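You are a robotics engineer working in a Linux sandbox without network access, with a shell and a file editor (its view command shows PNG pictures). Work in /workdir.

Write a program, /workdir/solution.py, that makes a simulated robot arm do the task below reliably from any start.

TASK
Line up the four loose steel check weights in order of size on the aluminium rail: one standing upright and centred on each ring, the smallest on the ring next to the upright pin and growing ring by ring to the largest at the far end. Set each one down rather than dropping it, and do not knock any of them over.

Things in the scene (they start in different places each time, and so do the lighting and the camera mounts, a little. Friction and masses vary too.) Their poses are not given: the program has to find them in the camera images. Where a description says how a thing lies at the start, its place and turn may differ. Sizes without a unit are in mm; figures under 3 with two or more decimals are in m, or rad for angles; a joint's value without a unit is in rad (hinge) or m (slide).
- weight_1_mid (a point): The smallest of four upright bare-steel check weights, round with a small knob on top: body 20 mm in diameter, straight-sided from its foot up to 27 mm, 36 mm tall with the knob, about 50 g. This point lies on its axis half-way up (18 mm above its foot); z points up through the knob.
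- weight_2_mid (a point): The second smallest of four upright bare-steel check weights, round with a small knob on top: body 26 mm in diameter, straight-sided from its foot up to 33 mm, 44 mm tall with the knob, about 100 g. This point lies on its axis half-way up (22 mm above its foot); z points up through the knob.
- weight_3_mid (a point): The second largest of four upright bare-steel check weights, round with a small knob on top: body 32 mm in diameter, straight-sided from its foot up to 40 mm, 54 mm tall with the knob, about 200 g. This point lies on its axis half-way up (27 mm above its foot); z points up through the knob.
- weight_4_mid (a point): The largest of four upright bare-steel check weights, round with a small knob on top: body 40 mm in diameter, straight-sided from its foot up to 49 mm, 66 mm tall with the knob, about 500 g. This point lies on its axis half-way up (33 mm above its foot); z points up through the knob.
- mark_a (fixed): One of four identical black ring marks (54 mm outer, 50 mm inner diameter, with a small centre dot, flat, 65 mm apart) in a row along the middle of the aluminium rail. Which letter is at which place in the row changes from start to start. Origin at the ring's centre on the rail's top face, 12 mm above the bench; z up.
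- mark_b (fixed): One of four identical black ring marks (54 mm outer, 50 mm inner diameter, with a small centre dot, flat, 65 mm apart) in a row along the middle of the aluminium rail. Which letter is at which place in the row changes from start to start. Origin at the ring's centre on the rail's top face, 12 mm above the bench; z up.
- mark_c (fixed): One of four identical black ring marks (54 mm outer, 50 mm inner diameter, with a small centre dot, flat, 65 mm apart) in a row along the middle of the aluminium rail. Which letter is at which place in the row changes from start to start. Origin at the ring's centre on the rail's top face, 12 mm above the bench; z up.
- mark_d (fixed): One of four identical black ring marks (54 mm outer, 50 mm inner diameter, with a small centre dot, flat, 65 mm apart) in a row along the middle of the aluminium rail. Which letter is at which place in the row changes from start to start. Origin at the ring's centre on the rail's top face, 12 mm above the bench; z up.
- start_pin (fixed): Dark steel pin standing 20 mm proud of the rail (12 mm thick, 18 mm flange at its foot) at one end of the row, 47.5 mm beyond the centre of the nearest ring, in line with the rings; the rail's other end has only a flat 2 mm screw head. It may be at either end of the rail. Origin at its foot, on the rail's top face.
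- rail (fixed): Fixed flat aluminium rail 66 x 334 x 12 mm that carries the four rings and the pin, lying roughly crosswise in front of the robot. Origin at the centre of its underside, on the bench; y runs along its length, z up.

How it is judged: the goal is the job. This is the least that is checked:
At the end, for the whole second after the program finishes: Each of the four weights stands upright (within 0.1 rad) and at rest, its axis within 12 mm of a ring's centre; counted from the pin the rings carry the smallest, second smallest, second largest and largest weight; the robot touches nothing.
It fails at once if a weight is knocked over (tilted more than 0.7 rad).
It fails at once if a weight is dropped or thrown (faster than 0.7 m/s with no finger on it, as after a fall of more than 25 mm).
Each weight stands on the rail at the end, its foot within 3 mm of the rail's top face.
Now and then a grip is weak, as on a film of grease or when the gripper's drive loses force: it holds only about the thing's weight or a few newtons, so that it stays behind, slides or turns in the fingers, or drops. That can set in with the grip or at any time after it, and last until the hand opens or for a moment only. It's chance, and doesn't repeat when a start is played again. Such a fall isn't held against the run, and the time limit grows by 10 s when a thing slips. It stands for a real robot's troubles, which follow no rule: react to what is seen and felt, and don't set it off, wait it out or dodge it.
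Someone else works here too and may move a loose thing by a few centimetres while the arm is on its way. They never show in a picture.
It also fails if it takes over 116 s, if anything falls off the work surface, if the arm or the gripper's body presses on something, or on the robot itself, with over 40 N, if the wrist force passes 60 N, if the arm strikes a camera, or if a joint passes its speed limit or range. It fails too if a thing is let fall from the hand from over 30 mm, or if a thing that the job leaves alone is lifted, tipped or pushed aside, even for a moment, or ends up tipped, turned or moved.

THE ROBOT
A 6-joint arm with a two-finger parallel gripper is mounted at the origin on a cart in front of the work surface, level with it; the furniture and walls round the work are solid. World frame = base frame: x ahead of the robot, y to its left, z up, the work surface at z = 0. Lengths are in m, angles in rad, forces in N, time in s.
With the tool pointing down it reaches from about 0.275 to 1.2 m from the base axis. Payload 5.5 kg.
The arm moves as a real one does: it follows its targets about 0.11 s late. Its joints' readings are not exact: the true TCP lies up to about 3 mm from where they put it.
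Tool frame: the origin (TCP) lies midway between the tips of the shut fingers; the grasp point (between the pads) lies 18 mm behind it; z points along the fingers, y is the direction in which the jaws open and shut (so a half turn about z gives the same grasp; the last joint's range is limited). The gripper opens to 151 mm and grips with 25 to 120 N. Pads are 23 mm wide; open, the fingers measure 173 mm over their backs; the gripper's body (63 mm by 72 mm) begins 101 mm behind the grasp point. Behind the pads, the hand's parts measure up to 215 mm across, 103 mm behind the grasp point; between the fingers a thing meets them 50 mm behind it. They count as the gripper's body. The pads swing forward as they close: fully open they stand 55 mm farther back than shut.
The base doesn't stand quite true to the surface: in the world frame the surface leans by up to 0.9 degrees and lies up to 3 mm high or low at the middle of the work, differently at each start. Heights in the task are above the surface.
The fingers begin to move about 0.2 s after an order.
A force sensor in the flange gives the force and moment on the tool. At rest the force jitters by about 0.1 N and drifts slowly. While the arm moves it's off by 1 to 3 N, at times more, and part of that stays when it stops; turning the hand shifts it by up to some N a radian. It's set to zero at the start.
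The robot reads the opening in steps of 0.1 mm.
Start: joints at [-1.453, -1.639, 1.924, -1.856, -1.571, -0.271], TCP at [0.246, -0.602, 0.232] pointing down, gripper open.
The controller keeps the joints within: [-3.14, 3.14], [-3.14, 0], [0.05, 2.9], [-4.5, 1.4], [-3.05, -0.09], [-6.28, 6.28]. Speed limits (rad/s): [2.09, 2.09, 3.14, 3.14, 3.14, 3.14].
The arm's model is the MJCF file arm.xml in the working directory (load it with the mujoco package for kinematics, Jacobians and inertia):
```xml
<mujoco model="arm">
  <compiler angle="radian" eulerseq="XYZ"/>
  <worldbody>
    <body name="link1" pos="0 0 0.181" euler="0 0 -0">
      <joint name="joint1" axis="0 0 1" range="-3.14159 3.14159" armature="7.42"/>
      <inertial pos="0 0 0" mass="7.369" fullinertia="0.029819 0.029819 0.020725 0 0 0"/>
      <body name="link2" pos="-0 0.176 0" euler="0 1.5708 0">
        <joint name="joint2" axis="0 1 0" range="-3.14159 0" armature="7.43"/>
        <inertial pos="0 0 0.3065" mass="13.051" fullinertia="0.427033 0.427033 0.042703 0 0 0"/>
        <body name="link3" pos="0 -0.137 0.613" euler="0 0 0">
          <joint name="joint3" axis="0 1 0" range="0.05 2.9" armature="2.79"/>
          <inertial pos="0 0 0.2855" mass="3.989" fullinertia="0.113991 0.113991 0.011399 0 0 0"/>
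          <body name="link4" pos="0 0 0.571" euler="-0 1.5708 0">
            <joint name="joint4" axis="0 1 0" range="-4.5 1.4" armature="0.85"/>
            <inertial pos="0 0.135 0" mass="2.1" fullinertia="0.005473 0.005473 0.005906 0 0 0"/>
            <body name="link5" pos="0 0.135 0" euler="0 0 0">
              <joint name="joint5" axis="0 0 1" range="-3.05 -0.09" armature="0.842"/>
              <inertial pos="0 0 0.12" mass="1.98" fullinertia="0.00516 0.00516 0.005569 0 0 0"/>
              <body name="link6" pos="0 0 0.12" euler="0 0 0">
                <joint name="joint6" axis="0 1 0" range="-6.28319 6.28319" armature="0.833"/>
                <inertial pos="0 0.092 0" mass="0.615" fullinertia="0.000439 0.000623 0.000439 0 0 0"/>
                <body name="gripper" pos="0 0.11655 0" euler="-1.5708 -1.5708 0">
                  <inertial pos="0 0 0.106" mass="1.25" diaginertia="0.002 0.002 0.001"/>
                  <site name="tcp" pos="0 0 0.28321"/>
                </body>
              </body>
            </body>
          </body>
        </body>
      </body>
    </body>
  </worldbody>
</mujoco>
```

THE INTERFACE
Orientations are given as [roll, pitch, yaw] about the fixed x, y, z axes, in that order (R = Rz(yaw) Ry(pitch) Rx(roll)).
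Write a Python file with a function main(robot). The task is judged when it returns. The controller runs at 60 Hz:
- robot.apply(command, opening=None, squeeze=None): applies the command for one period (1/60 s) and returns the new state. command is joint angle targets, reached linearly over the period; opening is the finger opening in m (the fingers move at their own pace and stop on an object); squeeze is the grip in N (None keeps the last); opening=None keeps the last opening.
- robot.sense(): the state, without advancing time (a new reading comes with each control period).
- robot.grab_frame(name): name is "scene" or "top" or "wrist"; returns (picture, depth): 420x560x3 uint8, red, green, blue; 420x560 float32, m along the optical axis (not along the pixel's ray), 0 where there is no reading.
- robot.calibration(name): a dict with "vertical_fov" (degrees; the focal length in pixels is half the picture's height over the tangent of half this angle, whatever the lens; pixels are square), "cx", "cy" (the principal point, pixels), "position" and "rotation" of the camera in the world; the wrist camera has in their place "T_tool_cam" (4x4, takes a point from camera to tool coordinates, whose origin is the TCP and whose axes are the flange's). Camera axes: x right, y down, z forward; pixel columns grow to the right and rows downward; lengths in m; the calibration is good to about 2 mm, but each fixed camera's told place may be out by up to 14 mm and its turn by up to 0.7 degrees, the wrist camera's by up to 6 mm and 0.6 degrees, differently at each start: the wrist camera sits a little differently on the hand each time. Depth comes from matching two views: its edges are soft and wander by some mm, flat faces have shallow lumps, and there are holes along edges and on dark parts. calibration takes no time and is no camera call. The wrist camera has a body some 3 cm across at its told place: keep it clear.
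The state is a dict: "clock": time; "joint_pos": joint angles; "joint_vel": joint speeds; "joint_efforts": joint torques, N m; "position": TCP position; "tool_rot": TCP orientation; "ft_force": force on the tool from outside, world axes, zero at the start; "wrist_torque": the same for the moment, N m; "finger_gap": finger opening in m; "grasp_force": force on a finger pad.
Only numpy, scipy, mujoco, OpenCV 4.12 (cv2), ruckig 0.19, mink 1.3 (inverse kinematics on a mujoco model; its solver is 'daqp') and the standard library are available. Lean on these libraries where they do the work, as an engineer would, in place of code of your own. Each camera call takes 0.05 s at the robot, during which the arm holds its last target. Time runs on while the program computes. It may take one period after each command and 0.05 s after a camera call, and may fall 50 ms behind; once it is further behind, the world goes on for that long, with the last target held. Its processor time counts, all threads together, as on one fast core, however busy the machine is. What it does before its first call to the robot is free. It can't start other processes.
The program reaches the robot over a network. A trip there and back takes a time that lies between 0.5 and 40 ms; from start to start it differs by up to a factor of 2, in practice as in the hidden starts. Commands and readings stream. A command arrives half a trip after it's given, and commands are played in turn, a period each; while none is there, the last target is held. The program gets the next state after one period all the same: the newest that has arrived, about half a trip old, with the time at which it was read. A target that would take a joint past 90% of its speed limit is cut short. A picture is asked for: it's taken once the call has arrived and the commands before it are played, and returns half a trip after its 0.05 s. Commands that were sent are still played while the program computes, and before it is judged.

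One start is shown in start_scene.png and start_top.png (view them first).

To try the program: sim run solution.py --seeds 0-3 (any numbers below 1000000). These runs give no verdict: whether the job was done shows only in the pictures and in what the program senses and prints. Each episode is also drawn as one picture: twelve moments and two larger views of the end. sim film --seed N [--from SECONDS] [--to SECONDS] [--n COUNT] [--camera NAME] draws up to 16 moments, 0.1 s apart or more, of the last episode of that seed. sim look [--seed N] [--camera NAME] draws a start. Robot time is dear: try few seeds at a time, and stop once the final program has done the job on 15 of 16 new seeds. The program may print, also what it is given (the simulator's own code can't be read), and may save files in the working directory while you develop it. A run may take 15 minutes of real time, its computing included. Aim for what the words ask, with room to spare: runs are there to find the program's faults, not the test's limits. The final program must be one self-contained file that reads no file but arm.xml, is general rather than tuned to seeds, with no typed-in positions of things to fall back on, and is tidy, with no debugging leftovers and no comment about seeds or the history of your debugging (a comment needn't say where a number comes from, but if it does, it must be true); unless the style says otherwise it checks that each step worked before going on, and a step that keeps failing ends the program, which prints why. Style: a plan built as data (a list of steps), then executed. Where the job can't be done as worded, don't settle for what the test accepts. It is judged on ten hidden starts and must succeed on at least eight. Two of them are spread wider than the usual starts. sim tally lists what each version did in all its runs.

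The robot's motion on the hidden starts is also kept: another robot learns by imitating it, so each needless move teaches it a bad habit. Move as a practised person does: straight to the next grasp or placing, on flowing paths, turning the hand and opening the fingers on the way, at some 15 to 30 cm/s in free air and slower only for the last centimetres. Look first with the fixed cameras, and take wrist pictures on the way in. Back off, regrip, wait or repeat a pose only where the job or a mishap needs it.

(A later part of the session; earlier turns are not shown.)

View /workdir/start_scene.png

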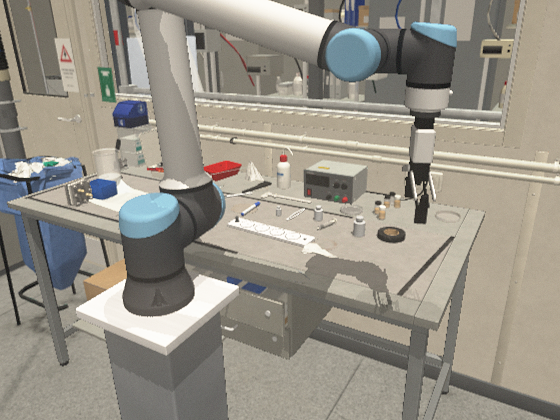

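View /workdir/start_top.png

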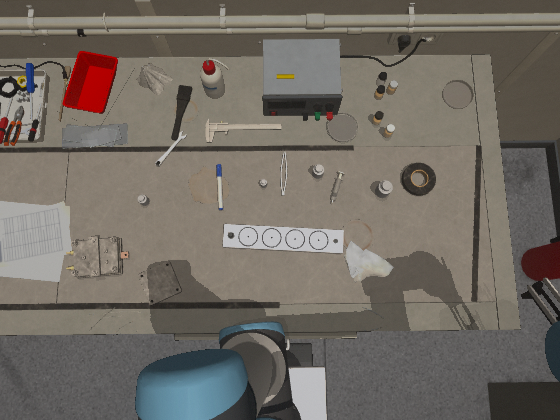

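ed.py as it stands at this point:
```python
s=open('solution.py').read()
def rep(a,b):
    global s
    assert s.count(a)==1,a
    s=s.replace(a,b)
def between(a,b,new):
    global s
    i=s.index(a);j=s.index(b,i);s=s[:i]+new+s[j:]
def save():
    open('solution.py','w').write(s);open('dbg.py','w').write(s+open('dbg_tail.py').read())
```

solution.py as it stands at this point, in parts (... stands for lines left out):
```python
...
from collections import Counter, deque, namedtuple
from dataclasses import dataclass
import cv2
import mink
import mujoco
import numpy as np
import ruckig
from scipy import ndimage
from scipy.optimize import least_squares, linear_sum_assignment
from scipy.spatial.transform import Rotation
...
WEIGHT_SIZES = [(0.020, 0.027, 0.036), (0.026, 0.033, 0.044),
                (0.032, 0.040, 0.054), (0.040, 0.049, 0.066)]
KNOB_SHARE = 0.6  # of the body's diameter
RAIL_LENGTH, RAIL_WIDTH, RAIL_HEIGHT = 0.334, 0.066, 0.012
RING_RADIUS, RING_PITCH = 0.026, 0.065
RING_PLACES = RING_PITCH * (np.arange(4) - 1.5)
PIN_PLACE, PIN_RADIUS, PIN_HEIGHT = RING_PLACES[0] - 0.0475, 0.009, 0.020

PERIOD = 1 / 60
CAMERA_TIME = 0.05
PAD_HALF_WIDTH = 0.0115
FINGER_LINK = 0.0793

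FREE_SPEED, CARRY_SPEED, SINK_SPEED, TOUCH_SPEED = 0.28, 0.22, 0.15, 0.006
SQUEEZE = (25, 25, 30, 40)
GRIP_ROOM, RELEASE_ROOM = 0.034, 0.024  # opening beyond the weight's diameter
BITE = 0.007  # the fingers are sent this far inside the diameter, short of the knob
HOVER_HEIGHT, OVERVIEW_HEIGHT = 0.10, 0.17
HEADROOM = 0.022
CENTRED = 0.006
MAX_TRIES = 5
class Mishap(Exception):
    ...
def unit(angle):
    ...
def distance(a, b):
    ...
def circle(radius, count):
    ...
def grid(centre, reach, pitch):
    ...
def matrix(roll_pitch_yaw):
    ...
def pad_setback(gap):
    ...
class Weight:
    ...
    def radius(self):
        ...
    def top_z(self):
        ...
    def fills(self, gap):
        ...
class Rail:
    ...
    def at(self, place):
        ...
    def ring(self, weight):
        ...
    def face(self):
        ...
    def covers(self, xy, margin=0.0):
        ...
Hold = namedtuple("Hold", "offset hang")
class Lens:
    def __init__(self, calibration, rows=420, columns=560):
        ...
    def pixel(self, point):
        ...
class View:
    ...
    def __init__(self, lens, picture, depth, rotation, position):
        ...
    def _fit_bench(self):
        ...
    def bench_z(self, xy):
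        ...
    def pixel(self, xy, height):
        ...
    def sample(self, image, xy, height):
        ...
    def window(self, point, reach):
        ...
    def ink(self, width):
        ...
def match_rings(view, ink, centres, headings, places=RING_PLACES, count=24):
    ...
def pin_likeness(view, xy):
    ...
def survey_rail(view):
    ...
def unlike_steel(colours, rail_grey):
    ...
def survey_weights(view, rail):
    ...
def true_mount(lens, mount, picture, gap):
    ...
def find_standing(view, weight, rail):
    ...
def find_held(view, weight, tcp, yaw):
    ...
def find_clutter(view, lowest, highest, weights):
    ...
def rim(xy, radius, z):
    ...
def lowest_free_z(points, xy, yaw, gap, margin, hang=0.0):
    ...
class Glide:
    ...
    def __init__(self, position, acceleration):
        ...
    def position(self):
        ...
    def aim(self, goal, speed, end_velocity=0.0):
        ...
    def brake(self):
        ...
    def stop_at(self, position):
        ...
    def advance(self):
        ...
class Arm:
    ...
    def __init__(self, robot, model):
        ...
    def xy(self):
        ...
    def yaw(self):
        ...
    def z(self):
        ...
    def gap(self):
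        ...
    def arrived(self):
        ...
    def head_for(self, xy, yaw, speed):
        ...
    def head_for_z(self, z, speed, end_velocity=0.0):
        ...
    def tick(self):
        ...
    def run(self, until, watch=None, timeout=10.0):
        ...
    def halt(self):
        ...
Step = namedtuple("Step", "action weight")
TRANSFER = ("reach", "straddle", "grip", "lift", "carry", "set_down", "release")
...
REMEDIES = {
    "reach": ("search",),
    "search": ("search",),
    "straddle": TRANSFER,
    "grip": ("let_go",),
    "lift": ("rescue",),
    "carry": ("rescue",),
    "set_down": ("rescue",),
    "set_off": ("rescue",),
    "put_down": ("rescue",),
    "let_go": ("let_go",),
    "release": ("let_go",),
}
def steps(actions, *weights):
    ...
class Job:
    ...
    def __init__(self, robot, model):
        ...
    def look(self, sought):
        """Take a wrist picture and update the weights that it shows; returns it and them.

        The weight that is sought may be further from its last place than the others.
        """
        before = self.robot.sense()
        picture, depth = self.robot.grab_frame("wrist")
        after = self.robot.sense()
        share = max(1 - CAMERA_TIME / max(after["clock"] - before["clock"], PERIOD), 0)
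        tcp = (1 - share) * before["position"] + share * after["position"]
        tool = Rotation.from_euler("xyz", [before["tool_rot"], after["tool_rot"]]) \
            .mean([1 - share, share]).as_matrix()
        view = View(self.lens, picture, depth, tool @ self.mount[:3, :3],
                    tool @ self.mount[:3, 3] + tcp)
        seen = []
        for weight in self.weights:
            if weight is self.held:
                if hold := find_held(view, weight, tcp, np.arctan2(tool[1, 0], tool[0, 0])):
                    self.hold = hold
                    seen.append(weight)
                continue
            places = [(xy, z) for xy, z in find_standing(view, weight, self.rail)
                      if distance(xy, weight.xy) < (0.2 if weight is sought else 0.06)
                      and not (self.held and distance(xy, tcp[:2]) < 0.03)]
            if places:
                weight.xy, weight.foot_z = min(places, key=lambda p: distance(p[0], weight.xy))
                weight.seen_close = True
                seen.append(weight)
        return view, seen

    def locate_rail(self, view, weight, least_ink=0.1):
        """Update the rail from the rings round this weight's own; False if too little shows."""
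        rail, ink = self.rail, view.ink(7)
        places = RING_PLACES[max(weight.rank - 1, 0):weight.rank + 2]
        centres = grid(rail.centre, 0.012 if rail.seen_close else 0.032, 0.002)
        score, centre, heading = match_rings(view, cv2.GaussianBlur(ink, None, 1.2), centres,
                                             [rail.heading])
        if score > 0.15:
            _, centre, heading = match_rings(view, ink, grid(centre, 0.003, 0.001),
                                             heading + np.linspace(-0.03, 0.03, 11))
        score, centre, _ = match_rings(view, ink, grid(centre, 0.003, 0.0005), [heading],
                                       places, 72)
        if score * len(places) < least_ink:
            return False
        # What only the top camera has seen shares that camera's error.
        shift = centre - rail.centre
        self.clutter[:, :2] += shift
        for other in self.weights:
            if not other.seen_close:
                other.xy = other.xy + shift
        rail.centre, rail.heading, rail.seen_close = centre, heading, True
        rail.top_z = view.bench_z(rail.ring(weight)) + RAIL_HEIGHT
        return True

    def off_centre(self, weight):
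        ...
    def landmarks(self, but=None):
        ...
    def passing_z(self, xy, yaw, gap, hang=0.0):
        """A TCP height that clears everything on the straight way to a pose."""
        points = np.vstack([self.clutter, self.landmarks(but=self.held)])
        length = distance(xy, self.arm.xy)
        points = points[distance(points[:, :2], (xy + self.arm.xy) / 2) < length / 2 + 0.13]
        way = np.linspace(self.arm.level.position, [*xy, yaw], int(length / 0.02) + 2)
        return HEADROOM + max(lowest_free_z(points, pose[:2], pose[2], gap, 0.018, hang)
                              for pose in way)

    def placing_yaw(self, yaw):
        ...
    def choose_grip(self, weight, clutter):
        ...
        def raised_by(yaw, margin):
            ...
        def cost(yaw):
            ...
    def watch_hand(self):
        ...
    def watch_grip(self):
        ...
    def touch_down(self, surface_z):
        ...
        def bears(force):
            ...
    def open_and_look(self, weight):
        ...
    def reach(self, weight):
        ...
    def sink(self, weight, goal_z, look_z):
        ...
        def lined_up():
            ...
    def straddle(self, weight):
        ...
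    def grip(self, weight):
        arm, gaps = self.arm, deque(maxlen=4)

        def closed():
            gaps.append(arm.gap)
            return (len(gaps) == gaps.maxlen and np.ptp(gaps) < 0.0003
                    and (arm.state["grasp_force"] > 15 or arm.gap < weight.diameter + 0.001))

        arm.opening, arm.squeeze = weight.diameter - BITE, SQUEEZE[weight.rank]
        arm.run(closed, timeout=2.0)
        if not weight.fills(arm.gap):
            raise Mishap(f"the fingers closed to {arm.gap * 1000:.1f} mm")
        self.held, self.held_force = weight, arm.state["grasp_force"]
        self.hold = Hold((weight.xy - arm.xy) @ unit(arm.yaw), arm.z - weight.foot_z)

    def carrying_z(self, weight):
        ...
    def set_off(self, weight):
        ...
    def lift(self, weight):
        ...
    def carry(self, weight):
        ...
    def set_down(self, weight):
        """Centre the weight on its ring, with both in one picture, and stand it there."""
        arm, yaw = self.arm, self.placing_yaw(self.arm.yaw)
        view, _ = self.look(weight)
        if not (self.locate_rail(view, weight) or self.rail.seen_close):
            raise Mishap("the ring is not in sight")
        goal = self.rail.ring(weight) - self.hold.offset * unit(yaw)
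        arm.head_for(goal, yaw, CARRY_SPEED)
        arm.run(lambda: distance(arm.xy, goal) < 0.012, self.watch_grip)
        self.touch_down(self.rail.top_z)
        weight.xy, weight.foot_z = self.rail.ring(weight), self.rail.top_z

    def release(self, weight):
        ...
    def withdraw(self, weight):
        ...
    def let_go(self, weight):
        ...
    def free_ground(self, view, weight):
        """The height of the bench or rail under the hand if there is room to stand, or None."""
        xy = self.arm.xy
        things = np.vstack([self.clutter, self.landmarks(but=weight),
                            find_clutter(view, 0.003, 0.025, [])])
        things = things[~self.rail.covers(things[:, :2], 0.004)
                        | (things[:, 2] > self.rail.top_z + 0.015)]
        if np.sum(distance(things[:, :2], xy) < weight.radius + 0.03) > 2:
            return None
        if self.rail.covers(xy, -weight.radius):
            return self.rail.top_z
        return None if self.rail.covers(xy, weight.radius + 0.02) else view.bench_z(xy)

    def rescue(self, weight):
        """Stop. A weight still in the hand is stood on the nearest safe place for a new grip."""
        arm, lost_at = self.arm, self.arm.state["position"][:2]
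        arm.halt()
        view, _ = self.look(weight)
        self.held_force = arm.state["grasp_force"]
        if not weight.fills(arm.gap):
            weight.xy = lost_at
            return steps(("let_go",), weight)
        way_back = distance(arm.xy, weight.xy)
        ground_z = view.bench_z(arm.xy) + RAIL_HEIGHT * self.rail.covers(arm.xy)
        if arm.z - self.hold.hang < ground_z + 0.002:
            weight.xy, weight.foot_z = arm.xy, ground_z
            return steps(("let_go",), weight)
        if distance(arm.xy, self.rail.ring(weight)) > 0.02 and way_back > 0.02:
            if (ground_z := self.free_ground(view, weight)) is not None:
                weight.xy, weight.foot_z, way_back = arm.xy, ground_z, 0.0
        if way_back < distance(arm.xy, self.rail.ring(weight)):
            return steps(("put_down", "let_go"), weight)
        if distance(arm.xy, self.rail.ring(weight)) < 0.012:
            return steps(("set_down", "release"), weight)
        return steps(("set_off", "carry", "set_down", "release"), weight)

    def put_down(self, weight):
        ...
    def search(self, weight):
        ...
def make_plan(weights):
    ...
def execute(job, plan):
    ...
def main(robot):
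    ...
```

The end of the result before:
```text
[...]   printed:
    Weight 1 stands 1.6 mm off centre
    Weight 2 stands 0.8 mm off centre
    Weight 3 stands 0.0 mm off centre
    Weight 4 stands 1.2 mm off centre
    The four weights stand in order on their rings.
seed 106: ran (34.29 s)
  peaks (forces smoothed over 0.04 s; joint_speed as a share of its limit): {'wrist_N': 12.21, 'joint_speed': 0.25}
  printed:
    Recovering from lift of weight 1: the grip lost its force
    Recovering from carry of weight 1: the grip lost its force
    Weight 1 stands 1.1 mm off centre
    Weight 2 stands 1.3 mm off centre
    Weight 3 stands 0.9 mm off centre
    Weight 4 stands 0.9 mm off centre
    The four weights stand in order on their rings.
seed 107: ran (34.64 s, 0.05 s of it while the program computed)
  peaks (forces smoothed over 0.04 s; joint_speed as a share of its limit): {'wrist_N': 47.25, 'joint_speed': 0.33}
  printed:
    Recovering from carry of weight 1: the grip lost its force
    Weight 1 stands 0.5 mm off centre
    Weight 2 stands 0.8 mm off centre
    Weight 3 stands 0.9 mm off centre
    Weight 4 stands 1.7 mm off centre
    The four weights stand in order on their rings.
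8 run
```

```bash
cd /workdir; sim film --seed 107 --from 5 --to 12.5 --n 16 --camera wrist | tee o.txt; cp $(grep -o '/workdir/pics/[^ ]*png' o.txt | tail -1) a.png; cp pics/film_*_107.png b.png
```

View /workdir/a.png

View /workdir/b.png

```text
picture: /workdir/pics/part_1_107.png
```

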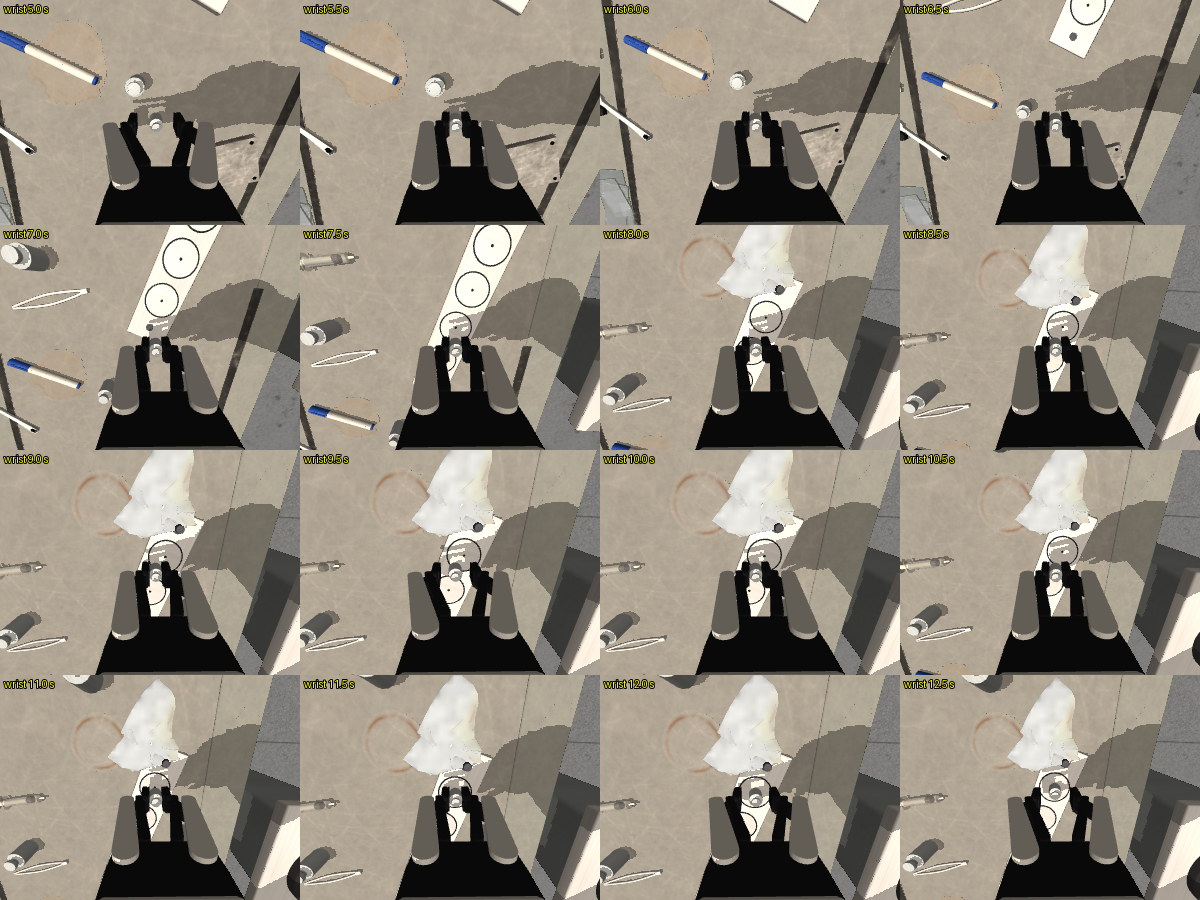

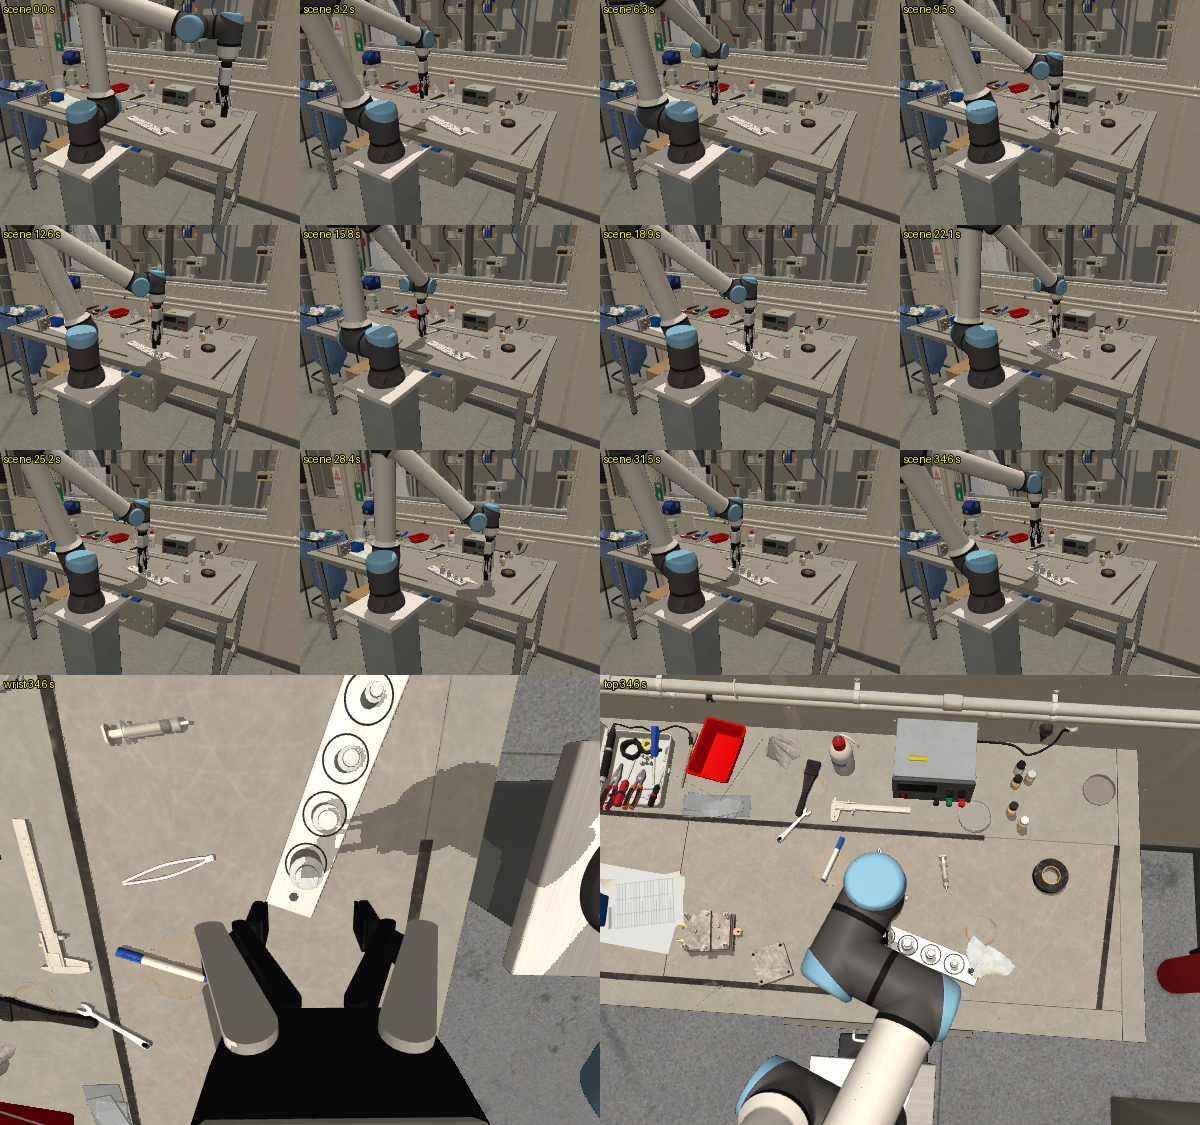

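```bash
cd /workdir; rm -f data/run_*; mk(){ (cat dbg.py; sed 's/28<st\[.n.\]<32/88<st["n"]<92/' inj.py; echo "MODES=['weak',0,0,0];SHIFT=0
_td=Job.touch_down
def td(s,z): print('surface',round(z*1e3,1),s.rail.seen_close,s.arm.state['clock']);return _td(s,z)
Job.touch_down=td
make_plan=lambda w: steps(TRANSFER,w[0])")>i1.py; }; mk; sim run i1.py --seeds 107
python - <<'E'
from ed import *
rep("SQUEEZE = (25, 25, 30, 40)","SQUEEZE = 25")
rep("SQUEEZE[weight.rank]","SQUEEZE")
rep("""        seen = []
        for weight in self.weights:
            if weight is self.held:""","""        if not self.rail.seen_close:
            rise = view.bench_z(self.rail.centre) + RAIL_HEIGHT - self.rail.top_z
            self.shift_survey(np.zeros(2), rise)
        seen = []
        for weight in self.weights:
            if weight is self.held:""")
between("        # What only the top camera has seen","        rail.top_z = view.bench_z(rail.ring","""        self.shift_survey(centre - rail.centre, 0.0)
        rail.heading, rail.seen_close = heading, True
""")
rep("    def locate_rail(",'''    def shift_survey(self, shift, rise):
        """Correct the rail, and with it whatever only the top camera has seen."""
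        self.rail.centre, self.rail.top_z = self.rail.centre + shift, self.rail.top_z + rise
        self.clutter += [*shift, rise]
        for weight in self.weights:
            if not weight.seen_close:
                weight.xy, weight.foot_z = weight.xy + shift, weight.foot_z + rise

    def locate_rail(''')
rep("""            return self.rail.top_z
        return None""","""            return view.bench_z(xy) + RAIL_HEIGHT if self.rail.seen_close else None
        return None""")
rep("""        view, _ = self.look(weight)
        self.held_force""","""        view, _ = self.look(weight)
        self.locate_rail(view, weight, least_ink=0.3)
        self.held_force""")
save()
E
mk; sim run i1.py --seeds 107
```

```text
seed 107: ran (13.48 s, 0.15 s of it while the program computed)
  peaks (forces smoothed over 0.04 s; joint_speed as a share of its limit): {'wrist_N': 43.97, 'joint_speed': 0.33}
  printed:
    mount [ 1.3 -0.7 -0.2] rail [ 0.435 -0.112] 1.25 [[0.514, 0.202], [0.551, 0.151], [0.656, -0.061], [0.503, -0.361]]
    4.8 straddle1 moved 3.4
    Recovering from carry of weight 1: the grip lost its force
    7.8 rescue1 gap 17.9 [-0.0001  0.0075]
    surface 7.7 False 7.8083
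    8.4 put_down1 gap 17.9 [0.0001 0.0072]
    surface 12.7 True 10.5667
    Weight 1 stands 1.0 mm off centre
    12.0 release1 yaw -1.51 h 8.1 gap 17.9 hold [0.1 7.5] -> [-0.1  7.6] foot -0.0 Fmax 13 err 1.0
    The four weights stand in order on their rings.
    data/run_0.28666.pkl
seed 107 drawn, picture: /workdir/pics/film_39_107.png
1 run
seed 107: ran (13.77 s, 0.06 s of it while the program computed)
  peaks (forces smoothed over 0.04 s; joint_speed as a share of its limit): {'wrist_N': 12.22, 'joint_speed': 0.33}
  printed:
    mount [ 1.3 -0.7 -0.2] rail [ 0.435 -0.112] 1.25 [[0.514, 0.202], [0.551, 0.151], [0.656, -0.061], [0.503, -0.361]]
    Recovering from carry of weight 1: the grip lost its force
    7.8 rescue1 gap 17.9 [-0.0003  0.0075]
    surface 11.8 True 7.8
    8.8 put_down1 gap 17.9 [-0.0003  0.0073]
    surface 12.7 True 10.9083
    Weight 1 stands 0.8 mm off centre
    12.4 release1 yaw -1.51 h 8.1 gap 17.9 hold [0.  7.5] -> [-0.5  7.7] foot -0.2 Fmax 12 err 0.8
    The four weights stand in order on their rings.
    data/run_0.28666.pkl
seed 107 drawn, picture: /workdir/pics/film_40_107.png
1 run
```

```bash
cd /workdir; python - <<'E'
from ed import *
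rep("""        return HEADROOM + max(lowest_free_z(points, pose[:2], pose[2], gap, 0.018, hang)""","""        margin = 0.018 if self.rail.seen_close else 0.033
        return HEADROOM + max(lowest_free_z(points, pose[:2], pose[2], gap, margin, hang)""")
save()
E
awk 'length>100' solution.py; sim run solution.py --seeds 200-207 | grep -v drawn | sed 's/(forces.*limit)//'
```

```text
seed 200: ran (30.34 s, 0.06 s of it while the program computed)
  peaks : {'wrist_N': 12.58, 'joint_speed': 0.26}
  printed:
    Weight 1 stands 2.6 mm off centre
    Weight 2 stands 1.4 mm off centre
    Weight 3 stands 0.9 mm off centre
    Weight 4 stands 1.6 mm off centre
    The four weights stand in order on their rings.
seed 201: ran (31.0 s, 0.05 s of it while the program computed)
  peaks : {'wrist_N': 13.23, 'joint_speed': 0.42}
  printed:
    Weight 1 stands 1.1 mm off centre
    Weight 2 stands 0.6 mm off centre
    Weight 3 stands 0.3 mm off centre
    Weight 4 stands 1.0 mm off centre
    The four weights stand in order on their rings.
seed 202: ran (30.52 s, 0.07 s of it while the program computed)
  peaks : {'wrist_N': 12.01, 'joint_speed': 0.27}
  printed:
    Weight 1 stands 0.7 mm off centre
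    Weight 2 stands 0.4 mm off centre
    Weight 3 stands 1.2 mm off centre
    Weight 4 stands 1.3 mm off centre
    The four weights stand in order on their rings.
seed 203: ran (28.57 s, 0.07 s of it while the program computed)
  peaks : {'wrist_N': 11.33, 'joint_speed': 0.23}; upsets: ['weight_1 was moved 23 mm at 1.6 s']
  printed:
    Recovering from set_down of weight 1: the grip lost its force
    Weight 2 stands 1.0 mm off centre
    Weight 3 stands 0.9 mm off centre
    Weight 4 stands 0.6 mm off centre
    The four weights stand in order on their rings.
seed 204: ran (29.83 s, 0.06 s of it while the program computed)
  peaks : {'wrist_N': 12.48, 'joint_speed': 0.23}
  printed:
    Weight 1 stands 0.5 mm off centre
    Weight 2 stands 1.4 mm off centre
    Weight 3 stands 0.8 mm off centre
    Weight 4 stands 1.0 mm off centre
    The four weights stand in order on their rings.
seed 205: ran (33.41 s, 0.05 s of it while the program computed)
  peaks : {'wrist_N': 13.35, 'joint_speed': 0.38}; upsets: ['weight_1 was moved 21 mm at 2.6 s']
  printed:
    Weight 1 stands 1.4 mm off centre
    Recovering from lift of weight 2: the grip lost its force
    Weight 2 stands 0.4 mm off centre
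    Recovering from lift of weight 3: the weight slid in the fingers
    Weight 3 stands 0.9 mm off centre
    Weight 4 stands 0.5 mm off centre
    The four weights stand in order on their rings.
seed 206: ran (29.24 s)
  peaks : {'wrist_N': 14.35, 'joint_speed': 0.31}; upsets: ['weight_1 was moved 22 mm at 1.3 s']
  printed:
    Weight 1 stands 1.5 mm off centre
    Recovering from carry of weight 2: the grip lost its force
    Weight 2 stands 1.7 mm off centre
    Weight 3 stands 0.9 mm off centre
    Weight 4 stands 2.1 mm off centre
    The four weights stand in order on their rings.
seed 207: ran (30.98 s, 0.06 s of it while the program computed)
  peaks : {'wrist_N': 11.87, 'joint_speed': 0.3}; upsets: ['weight_1 was moved 16 mm at 2.4 s']
  printed:
    Weight 1 stands 0.4 mm off centre
    Weight 2 stands 1.1 mm off centre
    Weight 3 stands 0.2 mm off centre
    Weight 4 stands 1.8 mm off centre
    The four weights stand in order on their rings.
8 run
```

```bash
cd /workdir; sim run solution.py --seeds 208-215 | grep -v drawn | sed 's/(forces.*limit)//'; python -c "
import cv2,glob,numpy as np
for n,s0 in(('a',200),('b',208)):
  T=[cv2.resize(cv2.imread(glob.glob(f'pics/film_*_{s}.png')[0])[675:1040],None,fx=.8,fy=.8,interpolation=cv2.INTER_AREA) for s in range(s0,s0+8)]
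  cv2.imwrite(n+'.png',np.vstack([np.hstack(T[i:i+2]) for i in range(0,8,2)]))"
```

View /workdir/a.png

View /workdir/b.png

```text
seed 208: ran (28.27 s, 0.05 s of it while the program computed)
  peaks : {'wrist_N': 11.93, 'joint_speed': 0.25}
  printed:
    Weight 1 stands 0.6 mm off centre
    Weight 2 stands 0.4 mm off centre
    Weight 3 stands 0.3 mm off centre
    Weight 4 stands 0.8 mm off centre
    The four weights stand in order on their rings.
seed 209: ran (27.57 s, 0.06 s of it while the program computed)
  peaks : {'wrist_N': 10.81, 'joint_speed': 0.29}
  printed:
    Weight 1 stands 0.6 mm off centre
    Weight 2 stands 0.7 mm off centre
    Weight 3 stands 0.8 mm off centre
    Weight 4 stands 1.1 mm off centre
    The four weights stand in order on their rings.
seed 210: ran (30.64 s, 0.07 s of it while the program computed)
  peaks : {'wrist_N': 12.74, 'joint_speed': 0.25}; upsets: ['weight_1 was moved 23 mm at 2.4 s']
  printed:
    Recovering from lift of weight 1: the grip lost its force
    Weight 1 stands 0.5 mm off centre
    Weight 2 stands 0.8 mm off centre
    Weight 3 stands 0.9 mm off centre
    Weight 4 stands 0.8 mm off centre
    The four weights stand in order on their rings.
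seed 211: ran (30.22 s, 0.06 s of it while the program computed)
  peaks : {'wrist_N': 11.92, 'joint_speed': 0.33}; upsets: ['weight_1 was moved 22 mm at 3.6 s']
  printed:
    Weight 1 stands 3.0 mm off centre
    Weight 2 stands 1.7 mm off centre
    Weight 3 stands 1.7 mm off centre
    Weight 4 stands 1.2 mm off centre
    The four weights stand in order on their rings.
seed 212: ran (28.69 s, 0.05 s of it while the program computed)
  peaks : {'wrist_N': 14.72, 'joint_speed': 0.28}
  printed:
    Weight 1 stands 2.3 mm off centre
    Weight 2 stands 1.7 mm off centre
    Weight 3 stands 2.7 mm off centre
    Weight 4 stands 1.8 mm off centre
    The four weights stand in order on their rings.
seed 213: ran (29.07 s)
  peaks : {'wrist_N': 11.69, 'joint_speed': 0.44}
  printed:
    Weight 1 stands 0.7 mm off centre
    Weight 2 stands 1.0 mm off centre
    Weight 3 stands 0.5 mm off centre
    Weight 4 stands 2.0 mm off centre
    The four weights stand in order on their rings.
seed 214: ran (29.88 s, 0.05 s of it while the program computed)
  peaks : {'wrist_N': 11.81, 'joint_speed': 0.28}; upsets: ['weight_1 was moved 24 mm at 3.2 s']
  printed:
    Weight 1 stands 0.7 mm off centre
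    Weight 2 stands 0.4 mm off centre
    Weight 3 stands 0.8 mm off centre
    Weight 4 stands 0.7 mm off centre
    The four weights stand in order on their rings.
seed 215: ran (31.32 s, 0.05 s of it while the program computed)
  peaks : {'wrist_N': 12.67, 'joint_speed': 0.3}; upsets: ['weight_1 was moved 25 mm at 1.9 s']
  printed:
    Weight 1 stands 0.1 mm off centre
    Weight 2 stands 0.4 mm off centre
    Weight 3 stands 1.3 mm off centre
    Weight 4 stands 1.1 mm off centre
    The four weights stand in order on their rings.
8 run
```

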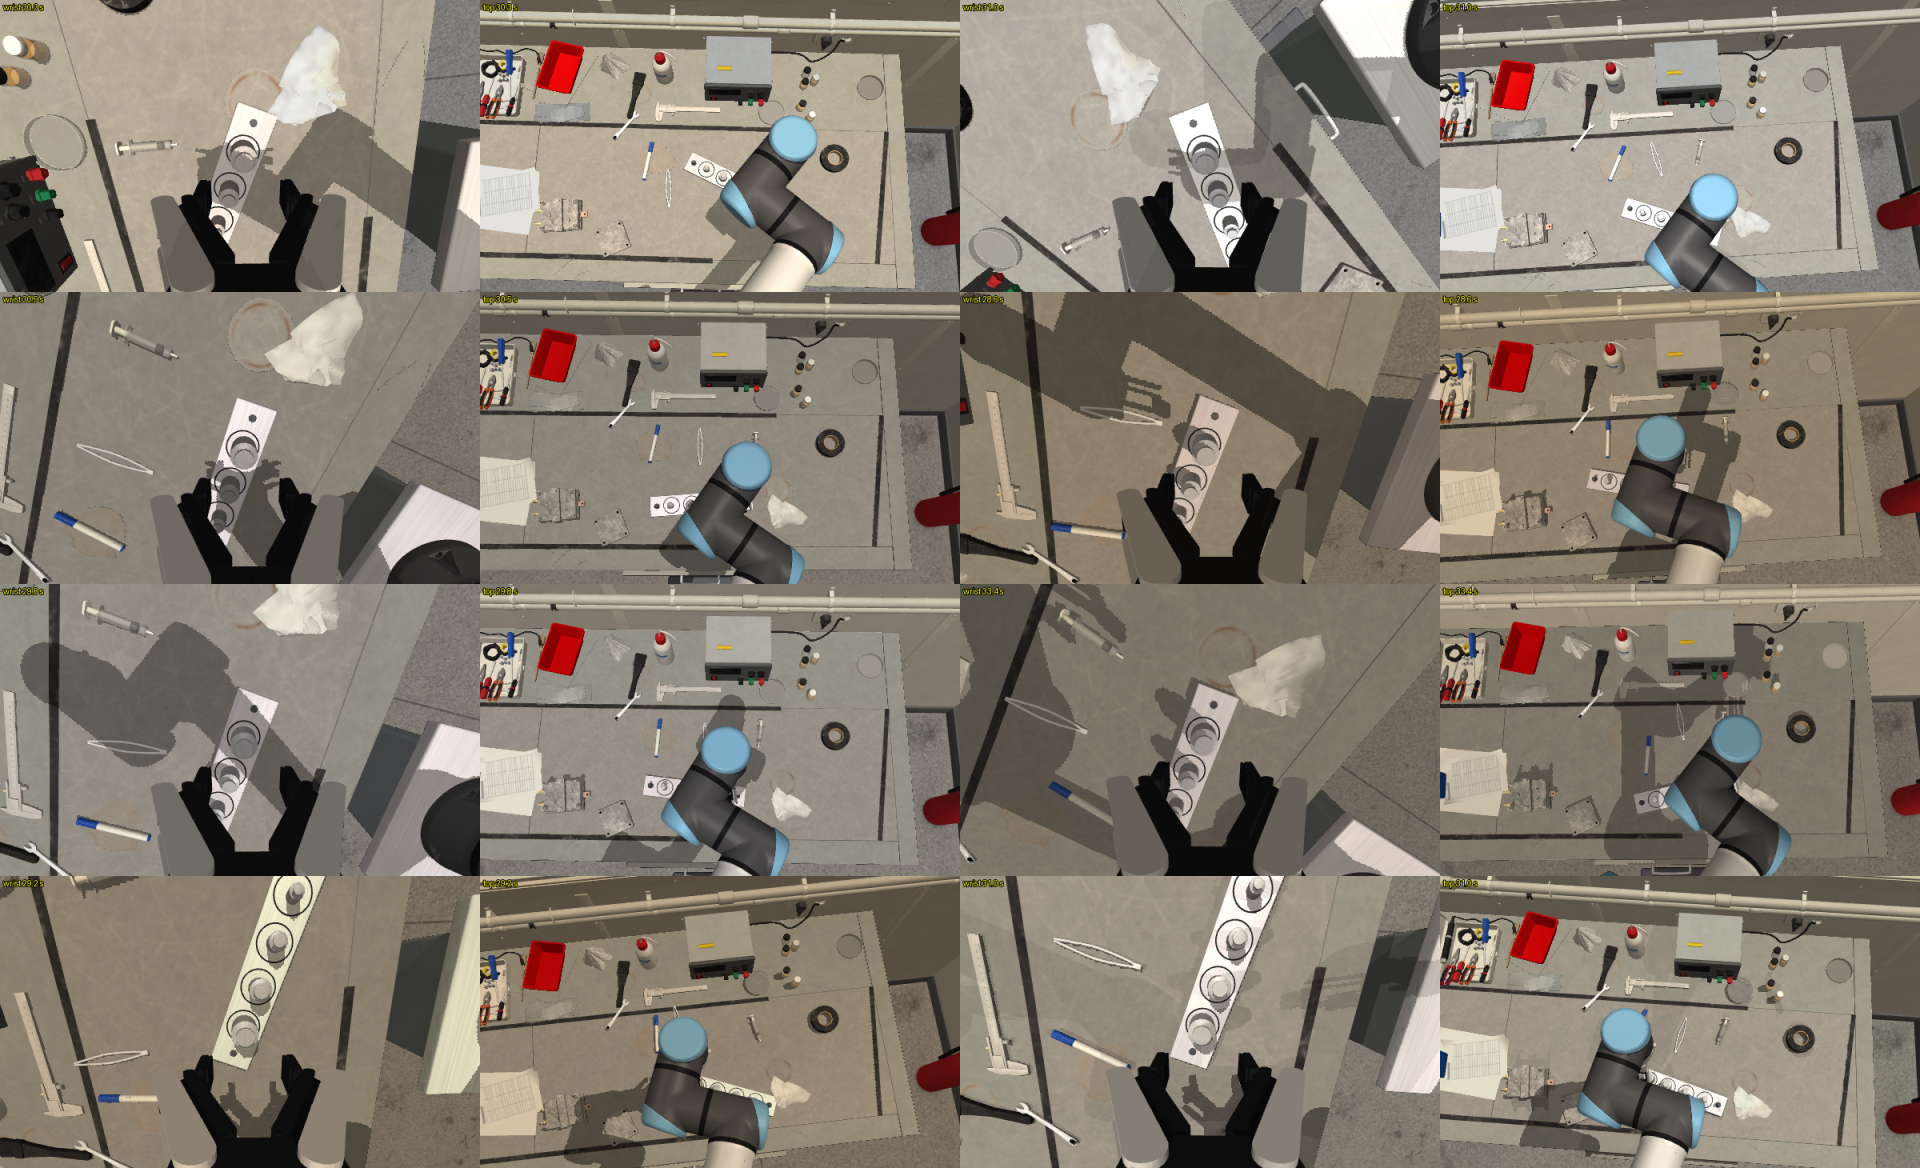

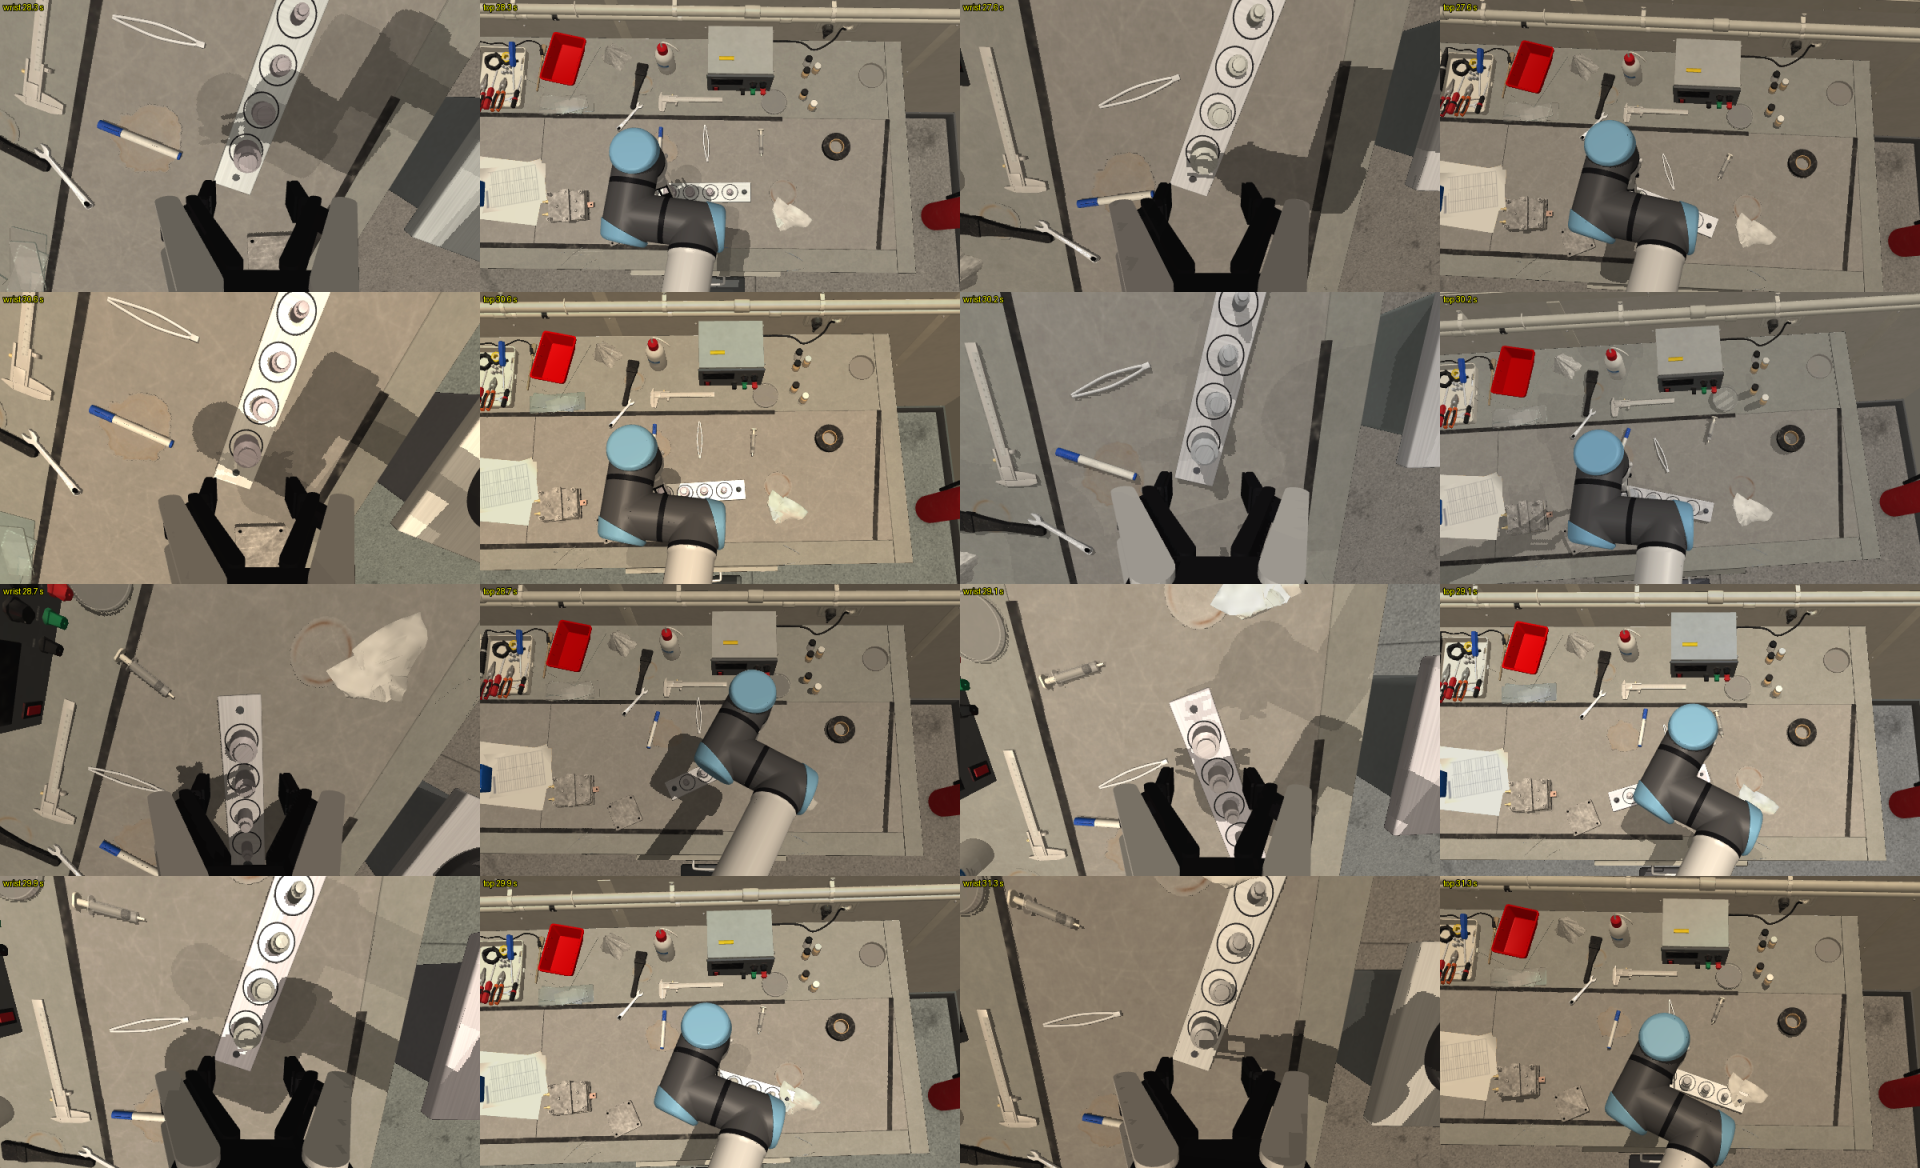

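```bash
cd /workdir; sim tally | tail -25; rm -rf data __pycache__ cap.py v.py v2.py v3.py base.py p1.py t?.py off.py plot.py slip.py ed.py inj.py i?.py dbg*.py ?.png o.txt; ls; grep -nE 'DBG|seed|pickle|open\(' solution.py; wc -l solution.py
```

```text
versions 1-2: 7 runs
version 3, dbg.py: 2 runs, on seeds 0-1; peak wrist force 4 N, highest fall 0 mm, largest shift of a thing to be left alone 0 mm
version 4, dbg.py: 2 runs, on seeds 0-1; peak wrist force 25 N, highest fall 0 mm, largest shift of a thing to be left alone 0 mm
version 5, dbg.py: 3 runs, on seeds 0-2; peak wrist force 13 N, highest fall 0 mm, largest shift of a thing to be left alone 0 mm
version 6, dbg.py: 4 runs, on seeds 2-5; peak wrist force 13 N, highest fall 0 mm, largest shift of a thing to be left alone 0 mm
version 7, dbg.py: 6 runs, on seeds 6-11; peak wrist force 14 N, highest fall 0 mm, largest shift of a thing to be left alone 0 mm
version 8, i1.py: 1 runs, on seeds 12; peak wrist force 12 N, highest fall 0 mm, largest shift of a thing to be left alone 0 mm
version 9, i2.py: 1 runs, on seeds 13; peak wrist force 13 N, highest fall 45 mm, largest shift of a thing to be left alone 0 mm
version 10, dbg.py: 4 runs, on seeds 14-17; peak wrist force 13 N, highest fall 0 mm, largest shift of a thing to be left alone 0 mm
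version 11, solution.py: 8 runs, on seeds 100-107; peak wrist force 47 N, highest fall 0 mm, largest shift of a thing to be left alone 0 mm
version 12, i1.py: 1 runs, on seeds 107; peak wrist force 44 N, highest fall 0 mm, largest shift of a thing to be left alone 0 mm
version 13, i1.py: 1 runs, on seeds 107; peak wrist force 12 N, highest fall 0 mm, largest shift of a thing to be left alone 0 mm
version 14, solution.py as it stands: 16 runs, on seeds 200-215; peak wrist force 15 N, highest fall 0 mm, largest shift of a thing to be left alone 0 mm
arm.xml
pics
solution.py
start_scene.png
start_top.png
947 solution.py
```

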